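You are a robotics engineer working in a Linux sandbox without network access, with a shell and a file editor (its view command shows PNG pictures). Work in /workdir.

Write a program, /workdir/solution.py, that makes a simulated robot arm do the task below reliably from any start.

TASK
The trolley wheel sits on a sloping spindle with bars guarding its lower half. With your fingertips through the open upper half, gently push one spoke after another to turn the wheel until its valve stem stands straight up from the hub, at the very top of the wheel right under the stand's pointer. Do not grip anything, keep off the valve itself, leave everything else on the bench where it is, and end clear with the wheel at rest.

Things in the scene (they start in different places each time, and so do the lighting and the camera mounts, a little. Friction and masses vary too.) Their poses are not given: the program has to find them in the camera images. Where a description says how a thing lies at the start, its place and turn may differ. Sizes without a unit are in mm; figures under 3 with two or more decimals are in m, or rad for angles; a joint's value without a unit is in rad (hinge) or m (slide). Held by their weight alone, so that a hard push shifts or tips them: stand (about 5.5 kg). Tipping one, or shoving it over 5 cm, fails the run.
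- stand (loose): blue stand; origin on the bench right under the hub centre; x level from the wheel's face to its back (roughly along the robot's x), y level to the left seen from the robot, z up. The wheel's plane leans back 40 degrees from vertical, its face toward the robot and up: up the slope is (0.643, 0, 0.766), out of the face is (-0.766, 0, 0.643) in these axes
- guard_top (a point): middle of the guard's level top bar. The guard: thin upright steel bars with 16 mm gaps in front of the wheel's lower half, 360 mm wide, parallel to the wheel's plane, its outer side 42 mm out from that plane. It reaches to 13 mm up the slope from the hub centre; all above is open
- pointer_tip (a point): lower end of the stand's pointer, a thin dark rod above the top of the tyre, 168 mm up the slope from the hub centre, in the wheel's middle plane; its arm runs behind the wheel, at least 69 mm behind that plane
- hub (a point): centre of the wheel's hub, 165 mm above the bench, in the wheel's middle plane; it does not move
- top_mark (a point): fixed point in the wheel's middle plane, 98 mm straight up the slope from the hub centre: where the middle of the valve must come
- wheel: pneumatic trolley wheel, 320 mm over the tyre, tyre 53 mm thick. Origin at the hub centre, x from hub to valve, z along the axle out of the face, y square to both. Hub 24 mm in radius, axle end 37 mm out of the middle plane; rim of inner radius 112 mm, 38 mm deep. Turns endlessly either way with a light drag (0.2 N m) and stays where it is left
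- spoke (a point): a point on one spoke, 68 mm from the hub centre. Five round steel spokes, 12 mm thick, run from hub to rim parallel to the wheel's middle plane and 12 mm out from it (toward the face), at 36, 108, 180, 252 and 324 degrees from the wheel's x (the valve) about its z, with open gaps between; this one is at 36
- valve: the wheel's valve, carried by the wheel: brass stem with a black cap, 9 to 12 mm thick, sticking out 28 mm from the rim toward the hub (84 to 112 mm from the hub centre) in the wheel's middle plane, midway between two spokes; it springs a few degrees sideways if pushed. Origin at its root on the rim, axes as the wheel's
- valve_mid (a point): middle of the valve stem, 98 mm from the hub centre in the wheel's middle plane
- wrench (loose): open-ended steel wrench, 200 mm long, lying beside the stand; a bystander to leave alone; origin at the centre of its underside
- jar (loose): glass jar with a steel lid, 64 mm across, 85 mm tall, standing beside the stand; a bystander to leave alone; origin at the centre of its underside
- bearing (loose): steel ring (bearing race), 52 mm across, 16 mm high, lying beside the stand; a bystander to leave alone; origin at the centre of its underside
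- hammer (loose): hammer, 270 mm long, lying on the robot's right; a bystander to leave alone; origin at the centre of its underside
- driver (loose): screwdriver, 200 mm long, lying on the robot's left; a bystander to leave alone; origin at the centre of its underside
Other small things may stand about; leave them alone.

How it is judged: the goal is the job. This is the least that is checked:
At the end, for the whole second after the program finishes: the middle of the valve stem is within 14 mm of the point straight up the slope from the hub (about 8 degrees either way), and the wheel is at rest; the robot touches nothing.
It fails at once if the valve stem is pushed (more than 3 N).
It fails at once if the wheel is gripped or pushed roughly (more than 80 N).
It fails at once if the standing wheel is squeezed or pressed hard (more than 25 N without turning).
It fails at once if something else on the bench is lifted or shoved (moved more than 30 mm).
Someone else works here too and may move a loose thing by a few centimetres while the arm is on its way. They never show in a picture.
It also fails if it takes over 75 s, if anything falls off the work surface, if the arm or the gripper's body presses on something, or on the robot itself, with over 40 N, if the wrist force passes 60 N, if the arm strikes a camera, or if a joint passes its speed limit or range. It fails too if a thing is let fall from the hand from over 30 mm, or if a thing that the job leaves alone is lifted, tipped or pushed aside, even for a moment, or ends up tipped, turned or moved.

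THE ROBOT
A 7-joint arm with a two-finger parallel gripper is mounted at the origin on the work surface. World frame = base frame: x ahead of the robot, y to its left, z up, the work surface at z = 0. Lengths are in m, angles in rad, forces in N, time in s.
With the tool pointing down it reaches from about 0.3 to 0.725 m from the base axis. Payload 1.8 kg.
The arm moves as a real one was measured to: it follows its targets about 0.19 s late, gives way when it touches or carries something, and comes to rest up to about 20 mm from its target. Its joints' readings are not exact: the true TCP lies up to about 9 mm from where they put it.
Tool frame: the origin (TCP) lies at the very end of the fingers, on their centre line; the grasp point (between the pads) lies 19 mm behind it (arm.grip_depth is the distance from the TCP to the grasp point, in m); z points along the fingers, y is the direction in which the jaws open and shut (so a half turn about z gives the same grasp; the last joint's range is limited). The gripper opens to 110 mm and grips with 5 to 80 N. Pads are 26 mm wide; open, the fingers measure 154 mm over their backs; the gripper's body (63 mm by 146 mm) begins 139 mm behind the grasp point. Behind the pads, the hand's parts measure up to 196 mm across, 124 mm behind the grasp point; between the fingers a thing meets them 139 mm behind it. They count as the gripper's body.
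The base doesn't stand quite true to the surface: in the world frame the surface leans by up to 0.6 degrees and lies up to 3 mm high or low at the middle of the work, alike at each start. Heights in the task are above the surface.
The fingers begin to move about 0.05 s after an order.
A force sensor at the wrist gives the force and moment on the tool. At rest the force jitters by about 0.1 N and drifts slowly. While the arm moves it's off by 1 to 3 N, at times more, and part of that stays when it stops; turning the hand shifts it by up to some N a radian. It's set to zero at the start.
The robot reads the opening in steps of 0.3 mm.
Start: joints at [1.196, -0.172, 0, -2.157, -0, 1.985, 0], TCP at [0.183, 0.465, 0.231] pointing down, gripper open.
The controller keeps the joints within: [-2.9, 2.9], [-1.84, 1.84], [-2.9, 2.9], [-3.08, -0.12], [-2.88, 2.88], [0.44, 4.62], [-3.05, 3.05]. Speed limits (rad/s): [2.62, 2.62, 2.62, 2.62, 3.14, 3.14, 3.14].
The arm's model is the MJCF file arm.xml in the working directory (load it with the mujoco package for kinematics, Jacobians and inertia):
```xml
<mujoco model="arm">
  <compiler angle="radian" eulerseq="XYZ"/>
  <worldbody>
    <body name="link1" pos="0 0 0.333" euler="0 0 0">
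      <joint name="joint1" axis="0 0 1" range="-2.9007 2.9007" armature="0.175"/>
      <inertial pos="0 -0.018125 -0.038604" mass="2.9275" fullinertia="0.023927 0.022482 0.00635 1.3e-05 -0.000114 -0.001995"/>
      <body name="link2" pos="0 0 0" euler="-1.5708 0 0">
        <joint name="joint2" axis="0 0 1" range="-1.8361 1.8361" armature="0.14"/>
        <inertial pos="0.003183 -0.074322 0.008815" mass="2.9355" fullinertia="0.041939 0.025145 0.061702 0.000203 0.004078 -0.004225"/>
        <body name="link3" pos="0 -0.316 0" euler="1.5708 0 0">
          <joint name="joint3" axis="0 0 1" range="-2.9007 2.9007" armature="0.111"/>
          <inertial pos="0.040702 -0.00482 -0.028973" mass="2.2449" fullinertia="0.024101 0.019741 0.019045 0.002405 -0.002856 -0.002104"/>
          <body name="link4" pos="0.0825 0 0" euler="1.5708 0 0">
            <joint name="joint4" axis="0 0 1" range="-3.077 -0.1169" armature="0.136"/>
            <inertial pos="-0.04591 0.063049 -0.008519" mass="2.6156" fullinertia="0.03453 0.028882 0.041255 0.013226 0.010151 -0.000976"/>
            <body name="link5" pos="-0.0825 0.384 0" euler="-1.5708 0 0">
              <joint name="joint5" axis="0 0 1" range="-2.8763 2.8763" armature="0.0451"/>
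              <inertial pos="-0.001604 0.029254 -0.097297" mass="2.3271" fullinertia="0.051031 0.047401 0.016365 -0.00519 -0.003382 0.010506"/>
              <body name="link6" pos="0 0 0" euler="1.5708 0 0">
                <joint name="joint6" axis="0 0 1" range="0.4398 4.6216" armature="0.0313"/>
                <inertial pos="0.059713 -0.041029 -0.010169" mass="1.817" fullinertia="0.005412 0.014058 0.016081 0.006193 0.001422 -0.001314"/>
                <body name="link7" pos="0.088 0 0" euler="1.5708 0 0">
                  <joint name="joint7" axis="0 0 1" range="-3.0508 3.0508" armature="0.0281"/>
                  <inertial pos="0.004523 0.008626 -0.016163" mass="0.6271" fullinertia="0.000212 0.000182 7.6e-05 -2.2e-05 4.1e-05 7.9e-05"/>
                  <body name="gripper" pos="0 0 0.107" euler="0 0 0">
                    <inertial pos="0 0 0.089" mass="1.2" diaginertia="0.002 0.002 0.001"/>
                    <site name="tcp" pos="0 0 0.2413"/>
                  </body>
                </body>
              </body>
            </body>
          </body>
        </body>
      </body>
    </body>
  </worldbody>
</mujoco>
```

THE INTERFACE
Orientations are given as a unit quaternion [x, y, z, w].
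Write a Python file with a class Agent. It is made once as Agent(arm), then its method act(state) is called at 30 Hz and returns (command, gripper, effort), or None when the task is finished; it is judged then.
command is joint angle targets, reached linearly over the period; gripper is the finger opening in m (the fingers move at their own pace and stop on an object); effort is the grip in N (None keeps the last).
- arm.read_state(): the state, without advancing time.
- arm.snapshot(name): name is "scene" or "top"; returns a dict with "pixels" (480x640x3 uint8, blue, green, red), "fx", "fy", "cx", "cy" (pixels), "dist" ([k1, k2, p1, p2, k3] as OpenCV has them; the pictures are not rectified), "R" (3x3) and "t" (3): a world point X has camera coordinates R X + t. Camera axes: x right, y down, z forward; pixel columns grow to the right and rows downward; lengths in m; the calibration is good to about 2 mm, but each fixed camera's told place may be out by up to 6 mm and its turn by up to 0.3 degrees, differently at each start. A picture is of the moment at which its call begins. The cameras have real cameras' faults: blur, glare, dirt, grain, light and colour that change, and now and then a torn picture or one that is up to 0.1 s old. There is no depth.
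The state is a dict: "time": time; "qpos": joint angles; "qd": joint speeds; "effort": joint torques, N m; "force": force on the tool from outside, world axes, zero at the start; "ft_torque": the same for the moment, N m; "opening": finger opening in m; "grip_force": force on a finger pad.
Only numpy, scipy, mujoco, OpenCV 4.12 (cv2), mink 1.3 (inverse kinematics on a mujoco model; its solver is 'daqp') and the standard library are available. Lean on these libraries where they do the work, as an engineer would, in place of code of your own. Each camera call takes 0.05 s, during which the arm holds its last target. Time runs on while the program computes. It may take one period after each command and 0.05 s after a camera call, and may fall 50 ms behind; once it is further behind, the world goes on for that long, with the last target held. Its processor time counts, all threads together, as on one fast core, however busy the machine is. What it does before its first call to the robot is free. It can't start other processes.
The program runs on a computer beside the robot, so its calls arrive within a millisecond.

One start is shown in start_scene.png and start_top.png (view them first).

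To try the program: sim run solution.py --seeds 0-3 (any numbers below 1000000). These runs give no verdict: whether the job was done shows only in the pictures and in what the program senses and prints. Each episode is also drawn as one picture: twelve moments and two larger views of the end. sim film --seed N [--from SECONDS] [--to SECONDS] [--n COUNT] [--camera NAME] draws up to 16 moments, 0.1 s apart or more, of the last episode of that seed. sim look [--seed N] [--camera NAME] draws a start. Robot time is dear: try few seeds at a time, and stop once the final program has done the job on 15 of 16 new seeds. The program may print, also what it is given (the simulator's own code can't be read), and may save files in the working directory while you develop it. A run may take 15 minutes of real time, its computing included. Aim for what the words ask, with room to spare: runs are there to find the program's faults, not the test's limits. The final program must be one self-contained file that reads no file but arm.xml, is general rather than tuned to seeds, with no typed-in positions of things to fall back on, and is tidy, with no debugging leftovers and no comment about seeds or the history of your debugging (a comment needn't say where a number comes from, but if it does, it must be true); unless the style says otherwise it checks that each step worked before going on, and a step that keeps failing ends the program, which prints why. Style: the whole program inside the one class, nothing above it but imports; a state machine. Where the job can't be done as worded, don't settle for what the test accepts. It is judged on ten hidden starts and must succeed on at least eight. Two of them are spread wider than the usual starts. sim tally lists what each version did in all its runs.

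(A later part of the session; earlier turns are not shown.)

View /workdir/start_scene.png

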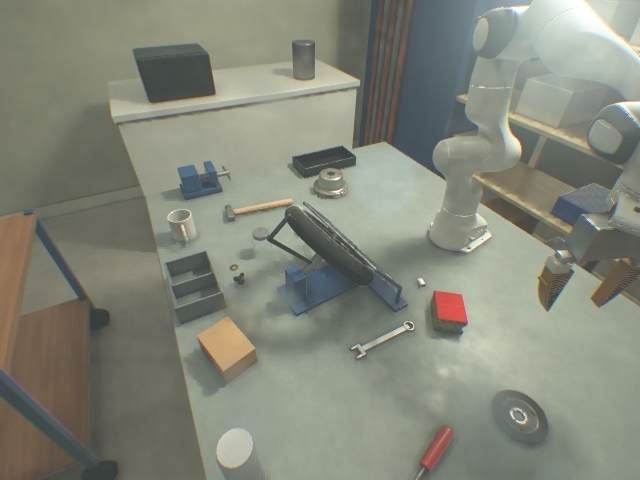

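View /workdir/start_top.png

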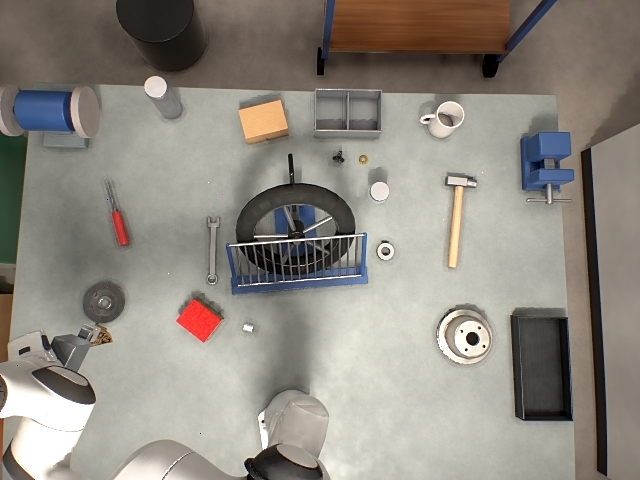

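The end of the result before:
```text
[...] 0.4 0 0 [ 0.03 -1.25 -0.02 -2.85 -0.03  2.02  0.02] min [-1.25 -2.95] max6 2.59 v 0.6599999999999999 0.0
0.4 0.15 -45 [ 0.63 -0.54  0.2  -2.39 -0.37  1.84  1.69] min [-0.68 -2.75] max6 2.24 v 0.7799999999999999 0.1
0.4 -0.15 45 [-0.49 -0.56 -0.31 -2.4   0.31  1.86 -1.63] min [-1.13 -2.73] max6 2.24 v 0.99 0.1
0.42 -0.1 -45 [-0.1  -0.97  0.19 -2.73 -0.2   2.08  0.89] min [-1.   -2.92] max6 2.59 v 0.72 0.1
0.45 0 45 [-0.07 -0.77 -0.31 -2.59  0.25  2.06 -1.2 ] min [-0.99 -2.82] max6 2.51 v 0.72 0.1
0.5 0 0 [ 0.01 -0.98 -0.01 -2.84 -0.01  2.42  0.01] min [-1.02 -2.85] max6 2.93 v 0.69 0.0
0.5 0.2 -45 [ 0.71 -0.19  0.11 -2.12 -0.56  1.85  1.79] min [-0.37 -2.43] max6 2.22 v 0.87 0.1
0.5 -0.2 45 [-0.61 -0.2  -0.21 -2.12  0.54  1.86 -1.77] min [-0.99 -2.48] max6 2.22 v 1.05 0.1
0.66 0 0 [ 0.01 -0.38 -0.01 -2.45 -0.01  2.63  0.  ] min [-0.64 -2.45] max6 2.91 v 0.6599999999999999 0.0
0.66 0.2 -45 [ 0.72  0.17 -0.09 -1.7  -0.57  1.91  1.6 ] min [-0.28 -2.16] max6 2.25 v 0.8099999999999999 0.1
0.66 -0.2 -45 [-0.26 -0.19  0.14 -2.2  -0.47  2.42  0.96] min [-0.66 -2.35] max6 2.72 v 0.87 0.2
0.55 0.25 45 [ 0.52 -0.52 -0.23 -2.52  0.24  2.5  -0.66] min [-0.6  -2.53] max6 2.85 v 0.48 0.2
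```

```bash
cd /workdir; sed -i '/self\.dbg/d' solution.py; cat > wrap.txt <<'E'


import pickle
Base = Agent
class Agent(Base):
    def __init__(s, arm):
        super().__init__(arm); s.L=[]; s.V=[]; s.last=[]
    def take_view(s,c,n):
        v=super().take_view(c,n); s.last.append((c,{k:(x.astype('f2') if k=='colour' else x) for k,x in v.items() if k not in('grey','blue','pixels')})); return v
    def act(s, st):
        nm=getattr(s.state,'__name__','') if s.motion is None else None; s.last=[]
        if nm: s.cur=nm
        r=super().act(st)
        if s.last: s.V.append(dict(name=nm,t=st['time'],views=s.last,stand=s.stand,turn=s.turn,valve=s.valve,q=st['qpos']))
        if nm=='look' and s.last:
            v=dict(s.last[0][1]);v['colour']=v['colour'].astype('f4')
            print('%.1f'%st['time'],(s.stand*[1e3,1e3,57.3]).round(1),'off',(s.offsets[-1]*1e3).round(1) if s.offsets else None,len(s.offsets),'gaps',(s.gaps()*57.3).round(1),'v',s.valve,'ce %.1f'%(s.contact_error*57.3),'cap',{int(g*57.3):round(float(s.cap_contrast(v,g)),2) for g in s.gaps() if .55<abs(g)<1.8})
        if s.stand is not None:
            s.L.append(dict(t=st['time'],name=s.cur,f=(st['force']-s.force_zero)@s.yaw_matrix(s.stand[2])@s.WHEEL_AXES.T,m=s.world_to_wheel(s.stand,s.tcp_pose(s.measured)[0]-s.offset()),r=s.world_to_wheel(s.stand,s.tcp_pose(s.reference)[0]-s.offset())))
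        if r is None:
            f='data/run%d.pkl'%int(abs(s.V[0]['views'][0][1]['t'][0])*1e7); pickle.dump(dict(L=s.L,V=s.V),open(f,'wb')); print(f)
        return r
E
cat solution.py wrap.txt > dev.py; sim run dev.py --seeds 0-1
```

```text
seed 0: ran (37.48 s, 1.1 s of it while the program computed)
  peaks (forces smoothed over 0.04 s; joint_speed as a share of its limit): {'wrist_N': 11.3, 'joint_speed': 0.31}
  printed:
    4.4 [594.5 -83.4 -28.1] off [-2.7 -0.9  5.6] 1 gaps [ -11.2   60.8  132.9 -155.2  -83.2] v None ce 0.0 cap {60: -0.13, -83: 0.04}
    14.2 [594.5 -83.5 -28.1] off [-3.   0.7 10.7] 2 gaps [  31.2  103.2  175.2 -112.8  -40.8] v None ce -0.9 cap {-40: 0.19}
    24.8 [594.6 -83.5 -28. ] off [-2.1  0.1  9.4] 3 gaps [  99.6  171.6 -116.4  -44.4   27.6] v 3 ce -2.8 cap {99: 0.03, -44: 0.48}
    35.0 [595.  -83.2 -28.1] off [-3.3  0.1  7.9] 4 gaps [ 144.6 -143.4  -71.4    0.6   72.6] v 3 ce -4.7 cap {-71: -0.05, 72: -0.06}
    done: valve +0.6 degrees from the top after 3 strokes
    data/run297394.pkl
seed 1: ran (73.13 s, 1.77 s of it while the program computed)
  peaks (forces smoothed over 0.04 s; joint_speed as a share of its limit): {'wrist_N': 11.18, 'joint_speed': 0.25}
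  printed:
    4.4 [567.2  41.8  27.4] off [  8.2 -12.    4.8] 1 gaps [  20.4   92.4  164.4 -123.6  -51.6] v None ce 0.0 cap {92: 0.08, -51: -0.02}
    14.5 [567.   41.7  27.4] off [  8.9 -12.6   5.3] 2 gaps [ -32.3   39.7  111.7 -176.3 -104.3] v None ce -1.0 cap {-32: 0.06, 39: -0.03}
    25.1 [567.1  41.7  27.4] off [  8.9 -11.9   5.7] 3 gaps [-101.5  -29.5   42.5  114.5 -173.5] v 2 ce -1.5 cap {-101: 0.04, 42: 0.52}
    35.1 [567.2  41.7  27.4] off [  8.1 -12.7   4.5] 4 gaps [-147.6  -75.6   -3.6   68.4  140.4] v 2 ce -2.9 cap {-75: -0.03, 68: -0.01}
    44.1 [567.2  41.6  27.3] off [  7.4 -12.4   3.9] 5 gaps [-147.5  -75.5   -3.5   68.5  140.5] v 2 ce -4.4 cap {-75: -0.03, 68: -0.01}
    53.1 [567.2  41.6  27.4] off [  7.6 -12.5   3.9] 6 gaps [-147.6  -75.5   -3.5   68.5  140.5] v 2 ce -4.5 cap {-75: -0.02, 68: -0.01}
    62.1 [567.2  41.7  27.4] off [  7.4 -12.5   4.4] 7 gaps [-147.4  -75.4   -3.4   68.6  140.6] v 2 ce -4.5 cap {-75: -0.02, 68: -0.01}
    71.1 [567.3  41.7  27.4] off [  7.3 -12.4   4.4] 8 gaps [-147.4  -75.4   -3.4   68.6  140.6] v 2 ce -4.5 cap {-75: -0.02, 68: -0.01}
    giving up: the valve is still 3 degrees off the top
    data/run86262.pkl
seed 0 drawn, picture: /workdir/pics/film_13_0.png
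seed 1 drawn, picture: /workdir/pics/film_13_1.png
2 run
```

```bash
cd /workdir; cat > pl.py <<'E'
import pickle,sys,numpy as np
np.set_printoptions(precision=1,suppress=True,linewidth=170)
d=pickle.load(open(sys.argv[1],'rb'));t0,t1=map(float,sys.argv[2:4])
for l in d['L'][::int(sys.argv[4])]:
    if t0<l['t']<t1: print('%.2f %-8s'%(l['t'],l['name']),l['m']*1e3,(l['m']-l['r'])*1e3,'r %.0f a %.0f'%(np.hypot(*l['m'][:2])*1e3,np.degrees(np.arctan2(*l['m'][:2]))),l['f'])
E
python pl.py data/run86262.pkl 14 44 5
```

View /workdir/pics/film_13_0.png

```text
14.02 retreat  [  3.8  60.1 142.6] [3.7 0.1 7.6] r 60 a 4 [-0.1 -0.3  0.5]
14.18 retreat  [  5.4  55.5 142.7] [ 5.3 -4.5  7.7] r 56 a 6 [-0.5  0.4 -0.2]
14.35 retreat  [  6.8  54.3 141.6] [ 6.7 -5.7  6.5] r 55 a 7 [-0.  -0.   0.4]
15.16 plan     [  6.9  52.5 137.1] [ 6.3 -7.4  2.5] r 53 a 8 [ 0.2 -0.1  0.1]
15.32 plan     [  6.9  52.6 137. ] [ 3.1 -7.3 10. ] r 53 a 7 [-0.  -0.4  0.2]
15.49 plan     [  7.8  54.1 134.1] [-2.5 -6.  22.2] r 55 a 8 [-0.3 -0.3  0.8]
15.66 plan     [  9.9  57.4 122.6] [-8.4 -3.1 29.1] r 58 a 10 [ 0.6 -0.5  0.6]
15.82 plan     [ 14.9  59.  103.3] [-10.9  -1.7  27.5] r 61 a 14 [ 0.  -0.4 -0.1]
15.99 plan     [22.9 58.4 81.5] [-8.3 -2.5 18.3] r 63 a 21 [-0.1 -0.3  0.1]
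16.16 plan     [30.6 57.4 63.5] [-2.2 -3.5  3.9] r 65 a 28 [ 1.3  0.1 -0.4]
16.32 plan     [33.3 57.3 54.5] [ 0.6 -3.6 -5.1] r 66 a 30 [ 0.5 -0.  -0.8]
16.49 plan     [32.6 59.8 53.8] [-0.1 -1.2 -5.8] r 68 a 29 [ 0.2 -0.5  0.2]
16.66 plan     [31.6 62.2 54.4] [-1.2  1.2 -5.3] r 70 a 27 [ 0.3 -0.1  0.3]
16.82 plan     [30.1 62.2 54.9] [-2.7  1.3 -4.7] r 69 a 26 [ 0.3 -0.6 -0.1]
17.14 enter    [28.6 64.2 56.7] [-4.2  4.1  0. ] r 70 a 24 [ 0.3  0.1 -0.1]
17.31 enter    [29.8 64.5 56.5] [-3.1  7.   7.4] r 71 a 25 [-0.2  0.  -0.4]
17.48 enter    [32.9 63.  54.7] [ 0.   9.  16.4] r 71 a 28 [-0.2  0.5 -0.1]
17.64 enter    [35.9 59.4 48.2] [ 3.   9.3 22.1] r 69 a 31 [ 0.4 -0.2  0.5]
17.81 enter    [37.2 53.3 35.9] [ 4.4  7.1 21.9] r 65 a 35 [ 0.2 -0.1  0. ]
17.98 enter    [36.6 44.9 21. ] [ 3.7  2.1 17.2] r 58 a 39 [ 0.3  0.3 -0.1]
18.14 enter    [35.7 36.1  7.6] [ 2.8 -4.6 10.7] r 51 a 45 [ 0.1 -0.  -0.5]
18.31 enter    [34.3 33.1 -2.2] [ 1.4 -6.9  2.8] r 48 a 46 [ 0.2 -0.3 -0.8]
18.48 enter    [32.  35.3 -7.3] [-0.8 -4.7 -2.3] r 48 a 42 [ 0.   0.  -0.1]
18.64 enter    [30.2 39.6 -8.3] [-2.7 -0.4 -3.3] r 50 a 37 [-0.3  0.5 -0.1]
18.81 enter    [29.6 41.8 -8.1] [-3.2  1.8 -3.2] r 51 a 35 [-0.1  0.  -0.4]
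18.98 enter    [30.7 42.2 -8.4] [-2.1  2.2 -3.4] r 52 a 36 [-0.1  0.1 -0.2]
19.14 push     [32.1 42.7 -8.7] [-0.   2.2 -3.8] r 53 a 37 [-0.2 -0.1 -0.1]
19.31 push     [31.6 42.8 -8.5] [ 1.4  1.  -3.5] r 53 a 36 [-0.2  0.1 -0.5]
19.48 push     [29.2 42.3 -7.8] [ 2.1 -1.3 -2.8] r 51 a 35 [-0.1 -0.1 -0.1]
19.64 push     [25.8 42.3 -6.7] [ 2.9 -3.4 -1.8] r 50 a 31 [ 0.3 -0.3  0.3]
19.81 push     [23.3 43.8 -5.5] [ 5.5 -3.9 -0.6] r 50 a 28 [ 1.  -0.5 -0.2]
19.98 push     [22.9 45.4 -4.1] [11.1 -3.9  0.9] r 51 a 27 [ 1.6 -0.8 -0.3]
20.14 push     [22.  47.3 -2.2] [16.6 -3.   2.8] r 52 a 25 [ 4.1 -0.9  0.2]
20.31 push     [20.  48.4 -0.9] [21.4 -2.2  4.1] r 52 a 22 [ 4.7 -1.7  0.1]
20.48 push     [13.6 49.2 -0.9] [21.7 -0.8  4. ] r 51 a 15 [ 5.8 -1.6  2. ]
20.64 push     [ 4.5 49.2 -0.9] [19.   0.5  4.1] r 49 a 5 [ 6.3 -1.3  2. ]
20.81 push     [-2.8 49.6 -1.3] [17.5  2.9  3.7] r 50 a -3 [ 8.8 -0.6  5.4]
20.98 push     [-10.5  50.9  -2.7] [14.6  6.4  2.2] r 52 a -12 [8.3 1.4 3.2]
21.14 push     [-20.9  52.3  -5. ] [8.3 9.9 0. ] r 56 a -22 [6.8 2.  0.2]
21.31 push     [-31.9  50.4  -7. ] [ 0.1  9.9 -2. ] r 60 a -32 [6.1 2.7 1.4]
21.48 push     [-39.3  45.8  -7.7] [-5.7  6.5 -2.7] r 60 a -41 [ 4.1  3.1 -0.7]
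21.64 push     [-43.1  41.8  -7.8] [-9.   2.8 -2.8] r 60 a -46 [ 2.9  2.6 -1. ]
21.81 push     [-44.2  40.6  -7.9] [-10.1   1.7  -2.9] r 60 a -47 [ 2.4  2.3 -1.1]
21.98 push     [-43.9  40.5  -8.1] [-9.9  1.5 -3.1] r 60 a -47 [ 1.8  2.  -0.1]
22.14 push     [-43.8  40.4  -8.6] [-9.8  1.4 -3.6] r 60 a -47 [ 1.   2.3 -0.3]
22.31 push     [-43.4  40.2  -8.7] [-9.3  1.3 -3.7] r 59 a -47 [ 0.   2.7 -0.2]
22.48 withdraw [-41.3  39.5  -8.3] [-7.1 -0.7 -7.2] r 57 a -46 [-0.1  2.7 -1.2]
22.64 withdraw [-38.8  39.2  -6.5] [ -4.1  -4.7 -18.4] r 55 a -45 [ 0.3  1.6 -0.7]
22.81 withdraw [-38.8  40.4   0.7] [ -3.2  -8.4 -28.4] r 56 a -44 [ 0.2  0.1 -0.8]
22.98 withdraw [-39.1  43.6  16.4] [ -2.8 -10.1 -29.6] r 59 a -42 [-0.1  0.4 -0.5]
23.14 withdraw [-38.5  50.9  37.8] [ -1.6  -6.  -19.6] r 64 a -37 [-0.1 -0.4 -0.6]
23.31 withdraw [-37.6  57.4  57.6] [-0.6 -0.1 -2. ] r 69 a -33 [0.  0.7 0.6]
23.48 retreat  [-37.5  58.5  67.9] [-0.7  1.   7.9] r 69 a -33 [0.  0.4 0.4]
23.64 retreat  [-36.2  55.6  68.3] [-3.9 -2.2 -0.9] r 66 a -33 [ 0.  -0.3 -0.2]
23.81 retreat  [-33.5  53.6  67.8] [-10.   -4.8 -19.2] r 63 a -32 [-0.7 -0.2 -0.7]
23.98 retreat  [-28.5  54.1  75.3] [-15.1  -5.  -32.4] r 61 a -28 [ 0.4  0.9 -1.6]
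24.14 retreat  [-19.4  58.   93.8] [-14.8  -1.7 -31.7] r 61 a -19 [0.8 0.4 0.1]
24.31 retreat  [ -7.9  62.  117.2] [ -7.8   2.  -17.5] r 63 a -7 [-1.   0.9 -0. ]
24.48 retreat  [  1.6  62.9 135.7] [1.5 2.9 0.7] r 63 a 1 [0.4 0.3 0. ]
24.64 retreat  [  5.1  59.7 142.7] [ 5.1 -0.4  7.7] r 60 a 5 [ 0.4 -0.1 -0.1]
24.81 retreat  [  5.5  55.1 142.5] [ 5.5 -4.9  7.5] r 55 a 6 [ 0.1  0.  -0.5]
24.98 retreat  [  5.6  53.8 141.7] [ 5.5 -6.3  6.7] r 54 a 6 [-0.3 -0.1 -0.4]
25.89 plan     [  5.6  51.9 137.7] [ 5.1 -7.6  3.3] r 52 a 6 [ 0.2  0.2 -0.3]
26.06 plan     [  5.8  52.2 137.4] [ 0.9 -7.3 12.6] r 53 a 6 [-0.5  0.2 -0.4]
26.23 plan     [  7.7  53.9 133.1] [-4.6 -5.5 24.5] r 54 a 8 [-0.3  0.3 -0. ]
26.39 plan     [ 11.   57.2 119.7] [-9.9 -2.1 29.8] r 58 a 11 [-0.2 -0.6  0.4]
26.56 plan     [17.1 58.8 99.3] [-11.7  -0.5  26.4] r 61 a 16 [ 0.3 -0.9 -0. ]
26.73 plan     [25.8 58.1 77.4] [-8.2 -1.3 15.7] r 64 a 24 [ 0.3 -0.1  0.1]
26.89 plan     [33.4 55.9 60.6] [-1.5 -3.4  1. ] r 65 a 31 [ 1.1  0.1 -0.4]
27.06 plan     [35.8 54.7 53.8] [ 0.9 -4.6 -5.8] r 65 a 33 [ 0.6  0.2 -0.7]
27.23 plan     [35.  57.6 54. ] [ 0.1 -1.7 -5.6] r 67 a 31 [ 0.3 -0.1 -0.3]
27.39 plan     [33.4 60.1 54.7] [-1.5  0.8 -4.9] r 69 a 29 [ 0.6  0.2 -0.3]
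27.56 enter    [30.9 61.5 56.4] [-4.   2.2 -3.1] r 69 a 27 [-0.1 -0.3 -0.2]
27.88 enter    [31.1 62.6 57. ] [-3.9  4.6  1.4] r 70 a 26 [ 0.2 -0.3 -0.2]
28.04 enter    [32.5 62.8 56.5] [-2.4  7.5  9.4] r 71 a 27 [-0.1  0.1 -0.2]
28.21 enter    [36.  61.1 54.3] [ 1.   9.4 18.4] r 71 a 31 [ 0.3 -0.  -0. ]
28.38 enter    [38.5 57.  46.4] [ 3.5  9.4 22.7] r 69 a 34 [-0.3 -0.3  0.6]
28.54 enter    [39.3 50.4 32.8] [ 4.3  6.6 21. ] r 64 a 38 [-1.   0.4  0.3]
28.71 enter    [38.4 41.5 17.7] [ 3.4  0.8 15.7] r 57 a 43 [-0.1 -0.5  0.3]
28.88 enter    [37.4 33.3  5. ] [ 2.5 -5.5  8.9] r 50 a 48 [ 0.1  0.  -0.2]
29.04 enter    [36.  31.5 -3.8] [ 1.  -6.9  1.2] r 48 a 49 [ 0.1 -0.3 -0.9]
29.21 enter    [33.7 34.4 -7.7] [-1.2 -4.  -2.7] r 48 a 44 [ 0.2 -0.8 -0.4]
29.38 enter    [32.2 38.7 -8.1] [-2.8  0.3 -3.1] r 50 a 40 [ 0.4  0.2 -0. ]
29.54 enter    [31.8 40.3 -8. ] [-3.1  1.9 -3. ] r 51 a 38 [-0.1  0.  -0.1]
29.71 push     [32.8 40.6 -8.2] [-2.1  2.2 -3.3] r 52 a 39 [-0.2  0.1 -0.1]
29.88 push     [34.2 41.1 -8.6] [ 0.3  1.9 -3.6] r 53 a 40 [ 0.1 -0.3 -0.1]
30.04 push     [33.6 41.1 -8.3] [ 2.1  0.2 -3.3] r 53 a 39 [ 0.  -0.2 -0.1]
30.21 push     [30.9 40.7 -7.5] [ 3.  -2.5 -2.5] r 51 a 37 [ 0.5 -0.5 -0.6]
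30.38 push     [26.7 42.  -6.2] [ 3.6 -3.6 -1.3] r 50 a 32 [ 0.4  0.1 -0.2]
30.54 push     [26.  43.2 -5.1] [ 8.3 -4.5 -0.1] r 50 a 31 [ 1.6 -1.  -0.2]
30.71 push     [25.2 45.1 -3.3] [13.4 -4.2  1.7] r 52 a 29 [ 3.9 -1.5  1. ]
30.88 push     [24.3 46.6 -1.6] [18.6 -3.7  3.4] r 53 a 28 [ 4.4 -1.9  0.5]
31.04 push     [20.2 47.4 -1.3] [20.2 -3.1  3.7] r 52 a 23 [ 5.6 -2.3  1.4]
31.21 push     [12.2 48.  -1.5] [17.2 -2.4  3.5] r 49 a 14 [ 6.5 -2.4  3.1]
31.38 push     [ 3.1 49.7 -1.7] [12.  -0.2  3.3] r 50 a 4 [ 7.2 -0.7  4. ]
31.54 push     [-3.  52.4 -3.1] [8.5 3.  1.9] r 52 a -3 [ 6.6 -0.4  2.4]
31.71 push     [-9.2 54.9 -4.9] [3.1 5.7 0.1] r 56 a -9 [6.1 0.2 1.9]
31.88 push     [-14.5  55.6  -6.3] [-2.3  6.4 -1.3] r 57 a -15 [4.8 0.9 2.2]
32.04 push     [-18.   53.6  -6.3] [-5.8  4.4 -1.2] r 57 a -19 [3.3 1.5 0.8]
32.21 push     [-19.3  52.8  -6.3] [-7.   3.6 -1.3] r 56 a -20 [ 2.7  1.5 -0.1]
32.38 push     [-19.1  52.9  -6.3] [-6.9  3.7 -1.3] r 56 a -20 [2.7 1.9 1.3]
32.54 withdraw [-19.   52.9  -6.4] [-6.6  2.4 -5.3] r 56 a -20 [2.2 1.6 1.6]
32.71 withdraw [-19.1  53.   -6.2] [ -6.   -1.5 -18.1] r 56 a -20 [2.4 1.2 1.3]
32.88 withdraw [-20.2  55.   -3.4] [ -6.3  -4.8 -32.5] r 59 a -20 [ 1.6  0.7 -0.5]
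33.04 withdraw [-24.4  58.2  10.2] [ -9.6  -6.8 -35.8] r 63 a -23 [ 0.9 -0.5 -0.3]
33.21 withdraw [-24.3  63.8  32.9] [ -8.9  -4.8 -24.5] r 68 a -21 [-0.8 -0.5  0.1]
33.38 withdraw [-20.3  69.9  55.1] [-4.9  0.6 -4.5] r 73 a -16 [-0.1 -0.8  0.4]
33.54 retreat  [-16.6  71.   67.5] [-1.3  1.7  7.5] r 73 a -13 [ 0.8 -0.   0.9]
33.71 retreat  [-14.7  67.2  69. ] [-1.3 -0.9 -0.2] r 69 a -12 [ 0.3  0.2 -0.9]
33.88 retreat  [-13.3  63.7  68.9] [ -3.5  -2.2 -18.1] r 65 a -12 [ 0.1 -0.2 -0.3]
34.04 retreat  [-12.   62.2  76.5] [ -6.4  -1.2 -31.2] r 63 a -11 [-0.4 -1.2 -0.7]
34.21 retreat  [-7.8 63.5 94.2] [ -5.9   2.3 -31.3] r 64 a -7 [-0.5 -0.7 -0.2]
34.38 retreat  [ -2.4  64.4 116.9] [ -2.3   4.4 -17.9] r 64 a -2 [-0.3 -0.6  0.6]
34.54 retreat  [  1.9  63.1 135.3] [1.8 3.1 0.3] r 63 a 2 [0.4 0.5 0.5]
34.71 retreat  [  4.6  60.6 142.1] [4.5 0.6 7.1] r 61 a 4 [-0.2 -0.9  0.6]
34.88 retreat  [  5.9  57.2 141.6] [ 5.9 -2.8  6.6] r 57 a 6 [-0.4 -0.4 -0.6]
35.04 retreat  [  6.1  56.  141.1] [ 6. -4.  6.] r 56 a 6 [-0.1 -0.3 -0. ]
35.88 plan     [  6.1  52.5 137.5] [ 5.4 -7.8  3.6] r 53 a 7 [ 0.2 -0.2  0.1]
36.05 plan     [  5.8  52.8 137.4] [ 5.1 -8.9 12.9] r 53 a 6 [ 0.3 -0.3  0.4]
36.22 plan     [  3.5  53.6 134.5] [  2.9 -10.5  26.1] r 54 a 4 [ 0.3 -0.7  0.5]
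36.38 plan     [ -0.   57.6 122.5] [-0.6 -9.3 32.7] r 58 a -0 [-1.3  0.2  0.7]
36.55 plan     [ -0.3  62.3 101.5] [-0.8 -7.2 28.7] r 62 a -0 [ 0.4 -0.3 -0.3]
36.72 plan     [ 1.3 65.9 78.1] [ 0.8 -5.2 16.4] r 66 a 1 [ 0.   0.2 -0.5]
36.88 plan     [ 1.4 67.9 59.7] [ 0.9 -3.6  0. ] r 68 a 1 [-0.3 -0.9 -0.1]
37.05 plan     [-0.3 69.1 51.5] [-0.8 -2.4 -8.1] r 69 a -0 [-0.4 -0.6 -0.1]
37.22 plan     [-1.  72.2 51.1] [-1.4  0.7 -8.5] r 72 a -1 [-0.2 -0.3 -0.1]
37.38 plan     [-1.2 73.9 51.5] [-1.7  2.5 -8.1] r 74 a -1 [ 0.4 -0.1 -0.5]
37.55 enter    [-3.5 77.9 55.2] [-4.   6.4 -4.3] r 78 a -3 [-0.  -0.2 -0.4]
37.87 enter    [-4.  78.9 56.5] [-4.5  8.7  0.9] r 79 a -3 [-0.2 -0.  -0. ]
38.03 enter    [-2.3 75.5 55.8] [-2.8  8.   8.7] r 76 a -2 [0.  0.1 0.2]
38.20 enter    [ 0.3 69.1 53.8] [-0.3  5.2 17.9] r 69 a 0 [-0.2  0.  -0.7]
38.37 enter    [ 0.8 63.9 48.3] [ 0.4  4.1 24.7] r 64 a 1 [-0.7  0.5  0.9]
38.53 enter    [ 1.9 59.4 35.9] [ 1.4  3.4 24.1] r 59 a 2 [-0.4  0.6 -0.3]
38.70 enter    [ 3.3 52.2 20.1] [ 2.8 -0.6 18.1] r 52 a 4 [-0.1  0.2  0.1]
38.87 enter    [ 4.  45.4  6. ] [ 3.5 -5.5  9.9] r 46 a 5 [ 0.  -0.8 -1. ]
39.03 enter    [ 2.8 44.4 -4. ] [ 2.3 -6.1  1. ] r 45 a 4 [ 0.7 -0.3 -0.3]
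39.20 enter    [ 1.9 47.8 -9. ] [ 1.4 -2.7 -4. ] r 48 a 2 [ 0.1 -0.2 -0.2]
39.37 enter    [ 1.2 52.1 -9.8] [ 0.7  1.6 -4.8] r 52 a 1 [ 0.2  0.1 -0. ]
39.53 enter    [-0.6 53.3 -9.2] [-1.   2.8 -4.2] r 53 a -1 [-0.1  0.2  0.1]
39.70 push     [-2.4 53.  -8.5] [-2.9  2.4 -3.5] r 53 a -3 [ 0.1 -0.1 -0.1]
39.87 push     [-3.3 52.8 -8.2] [-5.2  2.3 -3.2] r 53 a -4 [-0.1 -0.4  0.1]
40.03 push     [-2.7 53.  -8.4] [-7.3  2.7 -3.4] r 53 a -3 [-0.6 -0.3 -0.4]
40.20 push     [-0.6 53.6 -9. ] [-8.6  3.6 -4. ] r 54 a -1 [ 0.2  0.  -0.1]
40.37 push     [ 2.4 52.9 -9.1] [-8.7  3.4 -4.1] r 53 a 3 [-0.2 -0.  -0.1]
40.53 push     [ 6.  50.5 -7.7] [-7.2  1.5 -2.7] r 51 a 7 [-0.1 -0.1 -0.5]
40.70 push     [10.7 48.9 -5.7] [-3.  -0.  -0.7] r 50 a 12 [-2.4 -0.  -0.5]
40.87 push     [12.3 50.6 -3.7] [-1.4  1.7  1.3] r 52 a 14 [-2.2  0.7  0. ]
41.03 push     [13.  51.4 -2.9] [-0.7  2.5  2.1] r 53 a 14 [-2.6  0.9 -0.2]
41.20 push     [13.  51.3 -3.1] [-0.7  2.5  1.9] r 53 a 14 [-2.7  1.2  1. ]
41.37 push     [13.  51.3 -3.2] [-0.7  2.4  1.8] r 53 a 14 [-2.6  1.4  1.6]
41.53 withdraw [13.  51.3 -3.2] [-0.5  0.3 -4.2] r 53 a 14 [-2.4  1.5  1.9]
41.70 withdraw [12.8 51.4 -2.2] [  0.   -4.2 -17.3] r 53 a 14 [-1.2  0.6 -0.3]
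41.87 withdraw [14.  52.7  2.9] [  2.   -8.8 -29.8] r 55 a 15 [-0.7 -0.4 -0.4]
42.03 withdraw [17.1 57.8 16.6] [  6.   -9.1 -32.2] r 60 a 17 [ 0.3 -0.4 -1.1]
42.20 withdraw [15.6 65.8 38.3] [  4.9  -4.4 -20.3] r 68 a 13 [-0.5  0.1  0.4]
42.37 withdraw [12.3 71.8 58.5] [ 1.7  1.3 -1.1] r 73 a 10 [-0.6  0.5  0.6]
42.53 retreat  [11.6 73.1 67.5] [1.1 2.7 6.6] r 74 a 9 [-0.   0.3  0.2]
42.70 retreat  [12.5 69.7 67.5] [ 3.6  1.  -4.8] r 71 a 10 [-0.2 -0.3 -0.4]
42.87 retreat  [11.7 66.2 68.8] [  5.5   0.  -22.3] r 67 a 10 [-0.1 -0.8 -0.9]
43.03 retreat  [ 7.2 63.2 79.5] [  3.8  -0.1 -32.2] r 64 a 6 [-0.9  0.3 -0.8]
43.20 retreat  [  1.2  62.7 100.4] [  0.1   1.7 -27.8] r 63 a 1 [ 0.1 -0.4 -0.5]
43.37 retreat  [ -1.9  62.6 123.7] [ -2.    2.5 -11.4] r 63 a -2 [-0.9  0.7  1.2]
43.53 retreat  [ -0.7  62.  139. ] [-0.8  2.   4. ] r 62 a -1 [ 0.5 -0.5  1.4]
43.70 retreat  [  2.4  60.  142.3] [ 2.3 -0.   7.3] r 60 a 2 [-0.3 -0.3  0.4]
43.87 retreat  [  3.8  56.7 141.3] [ 3.8 -3.3  6.3] r 57 a 4 [-0.3  0.  -0. ]
```

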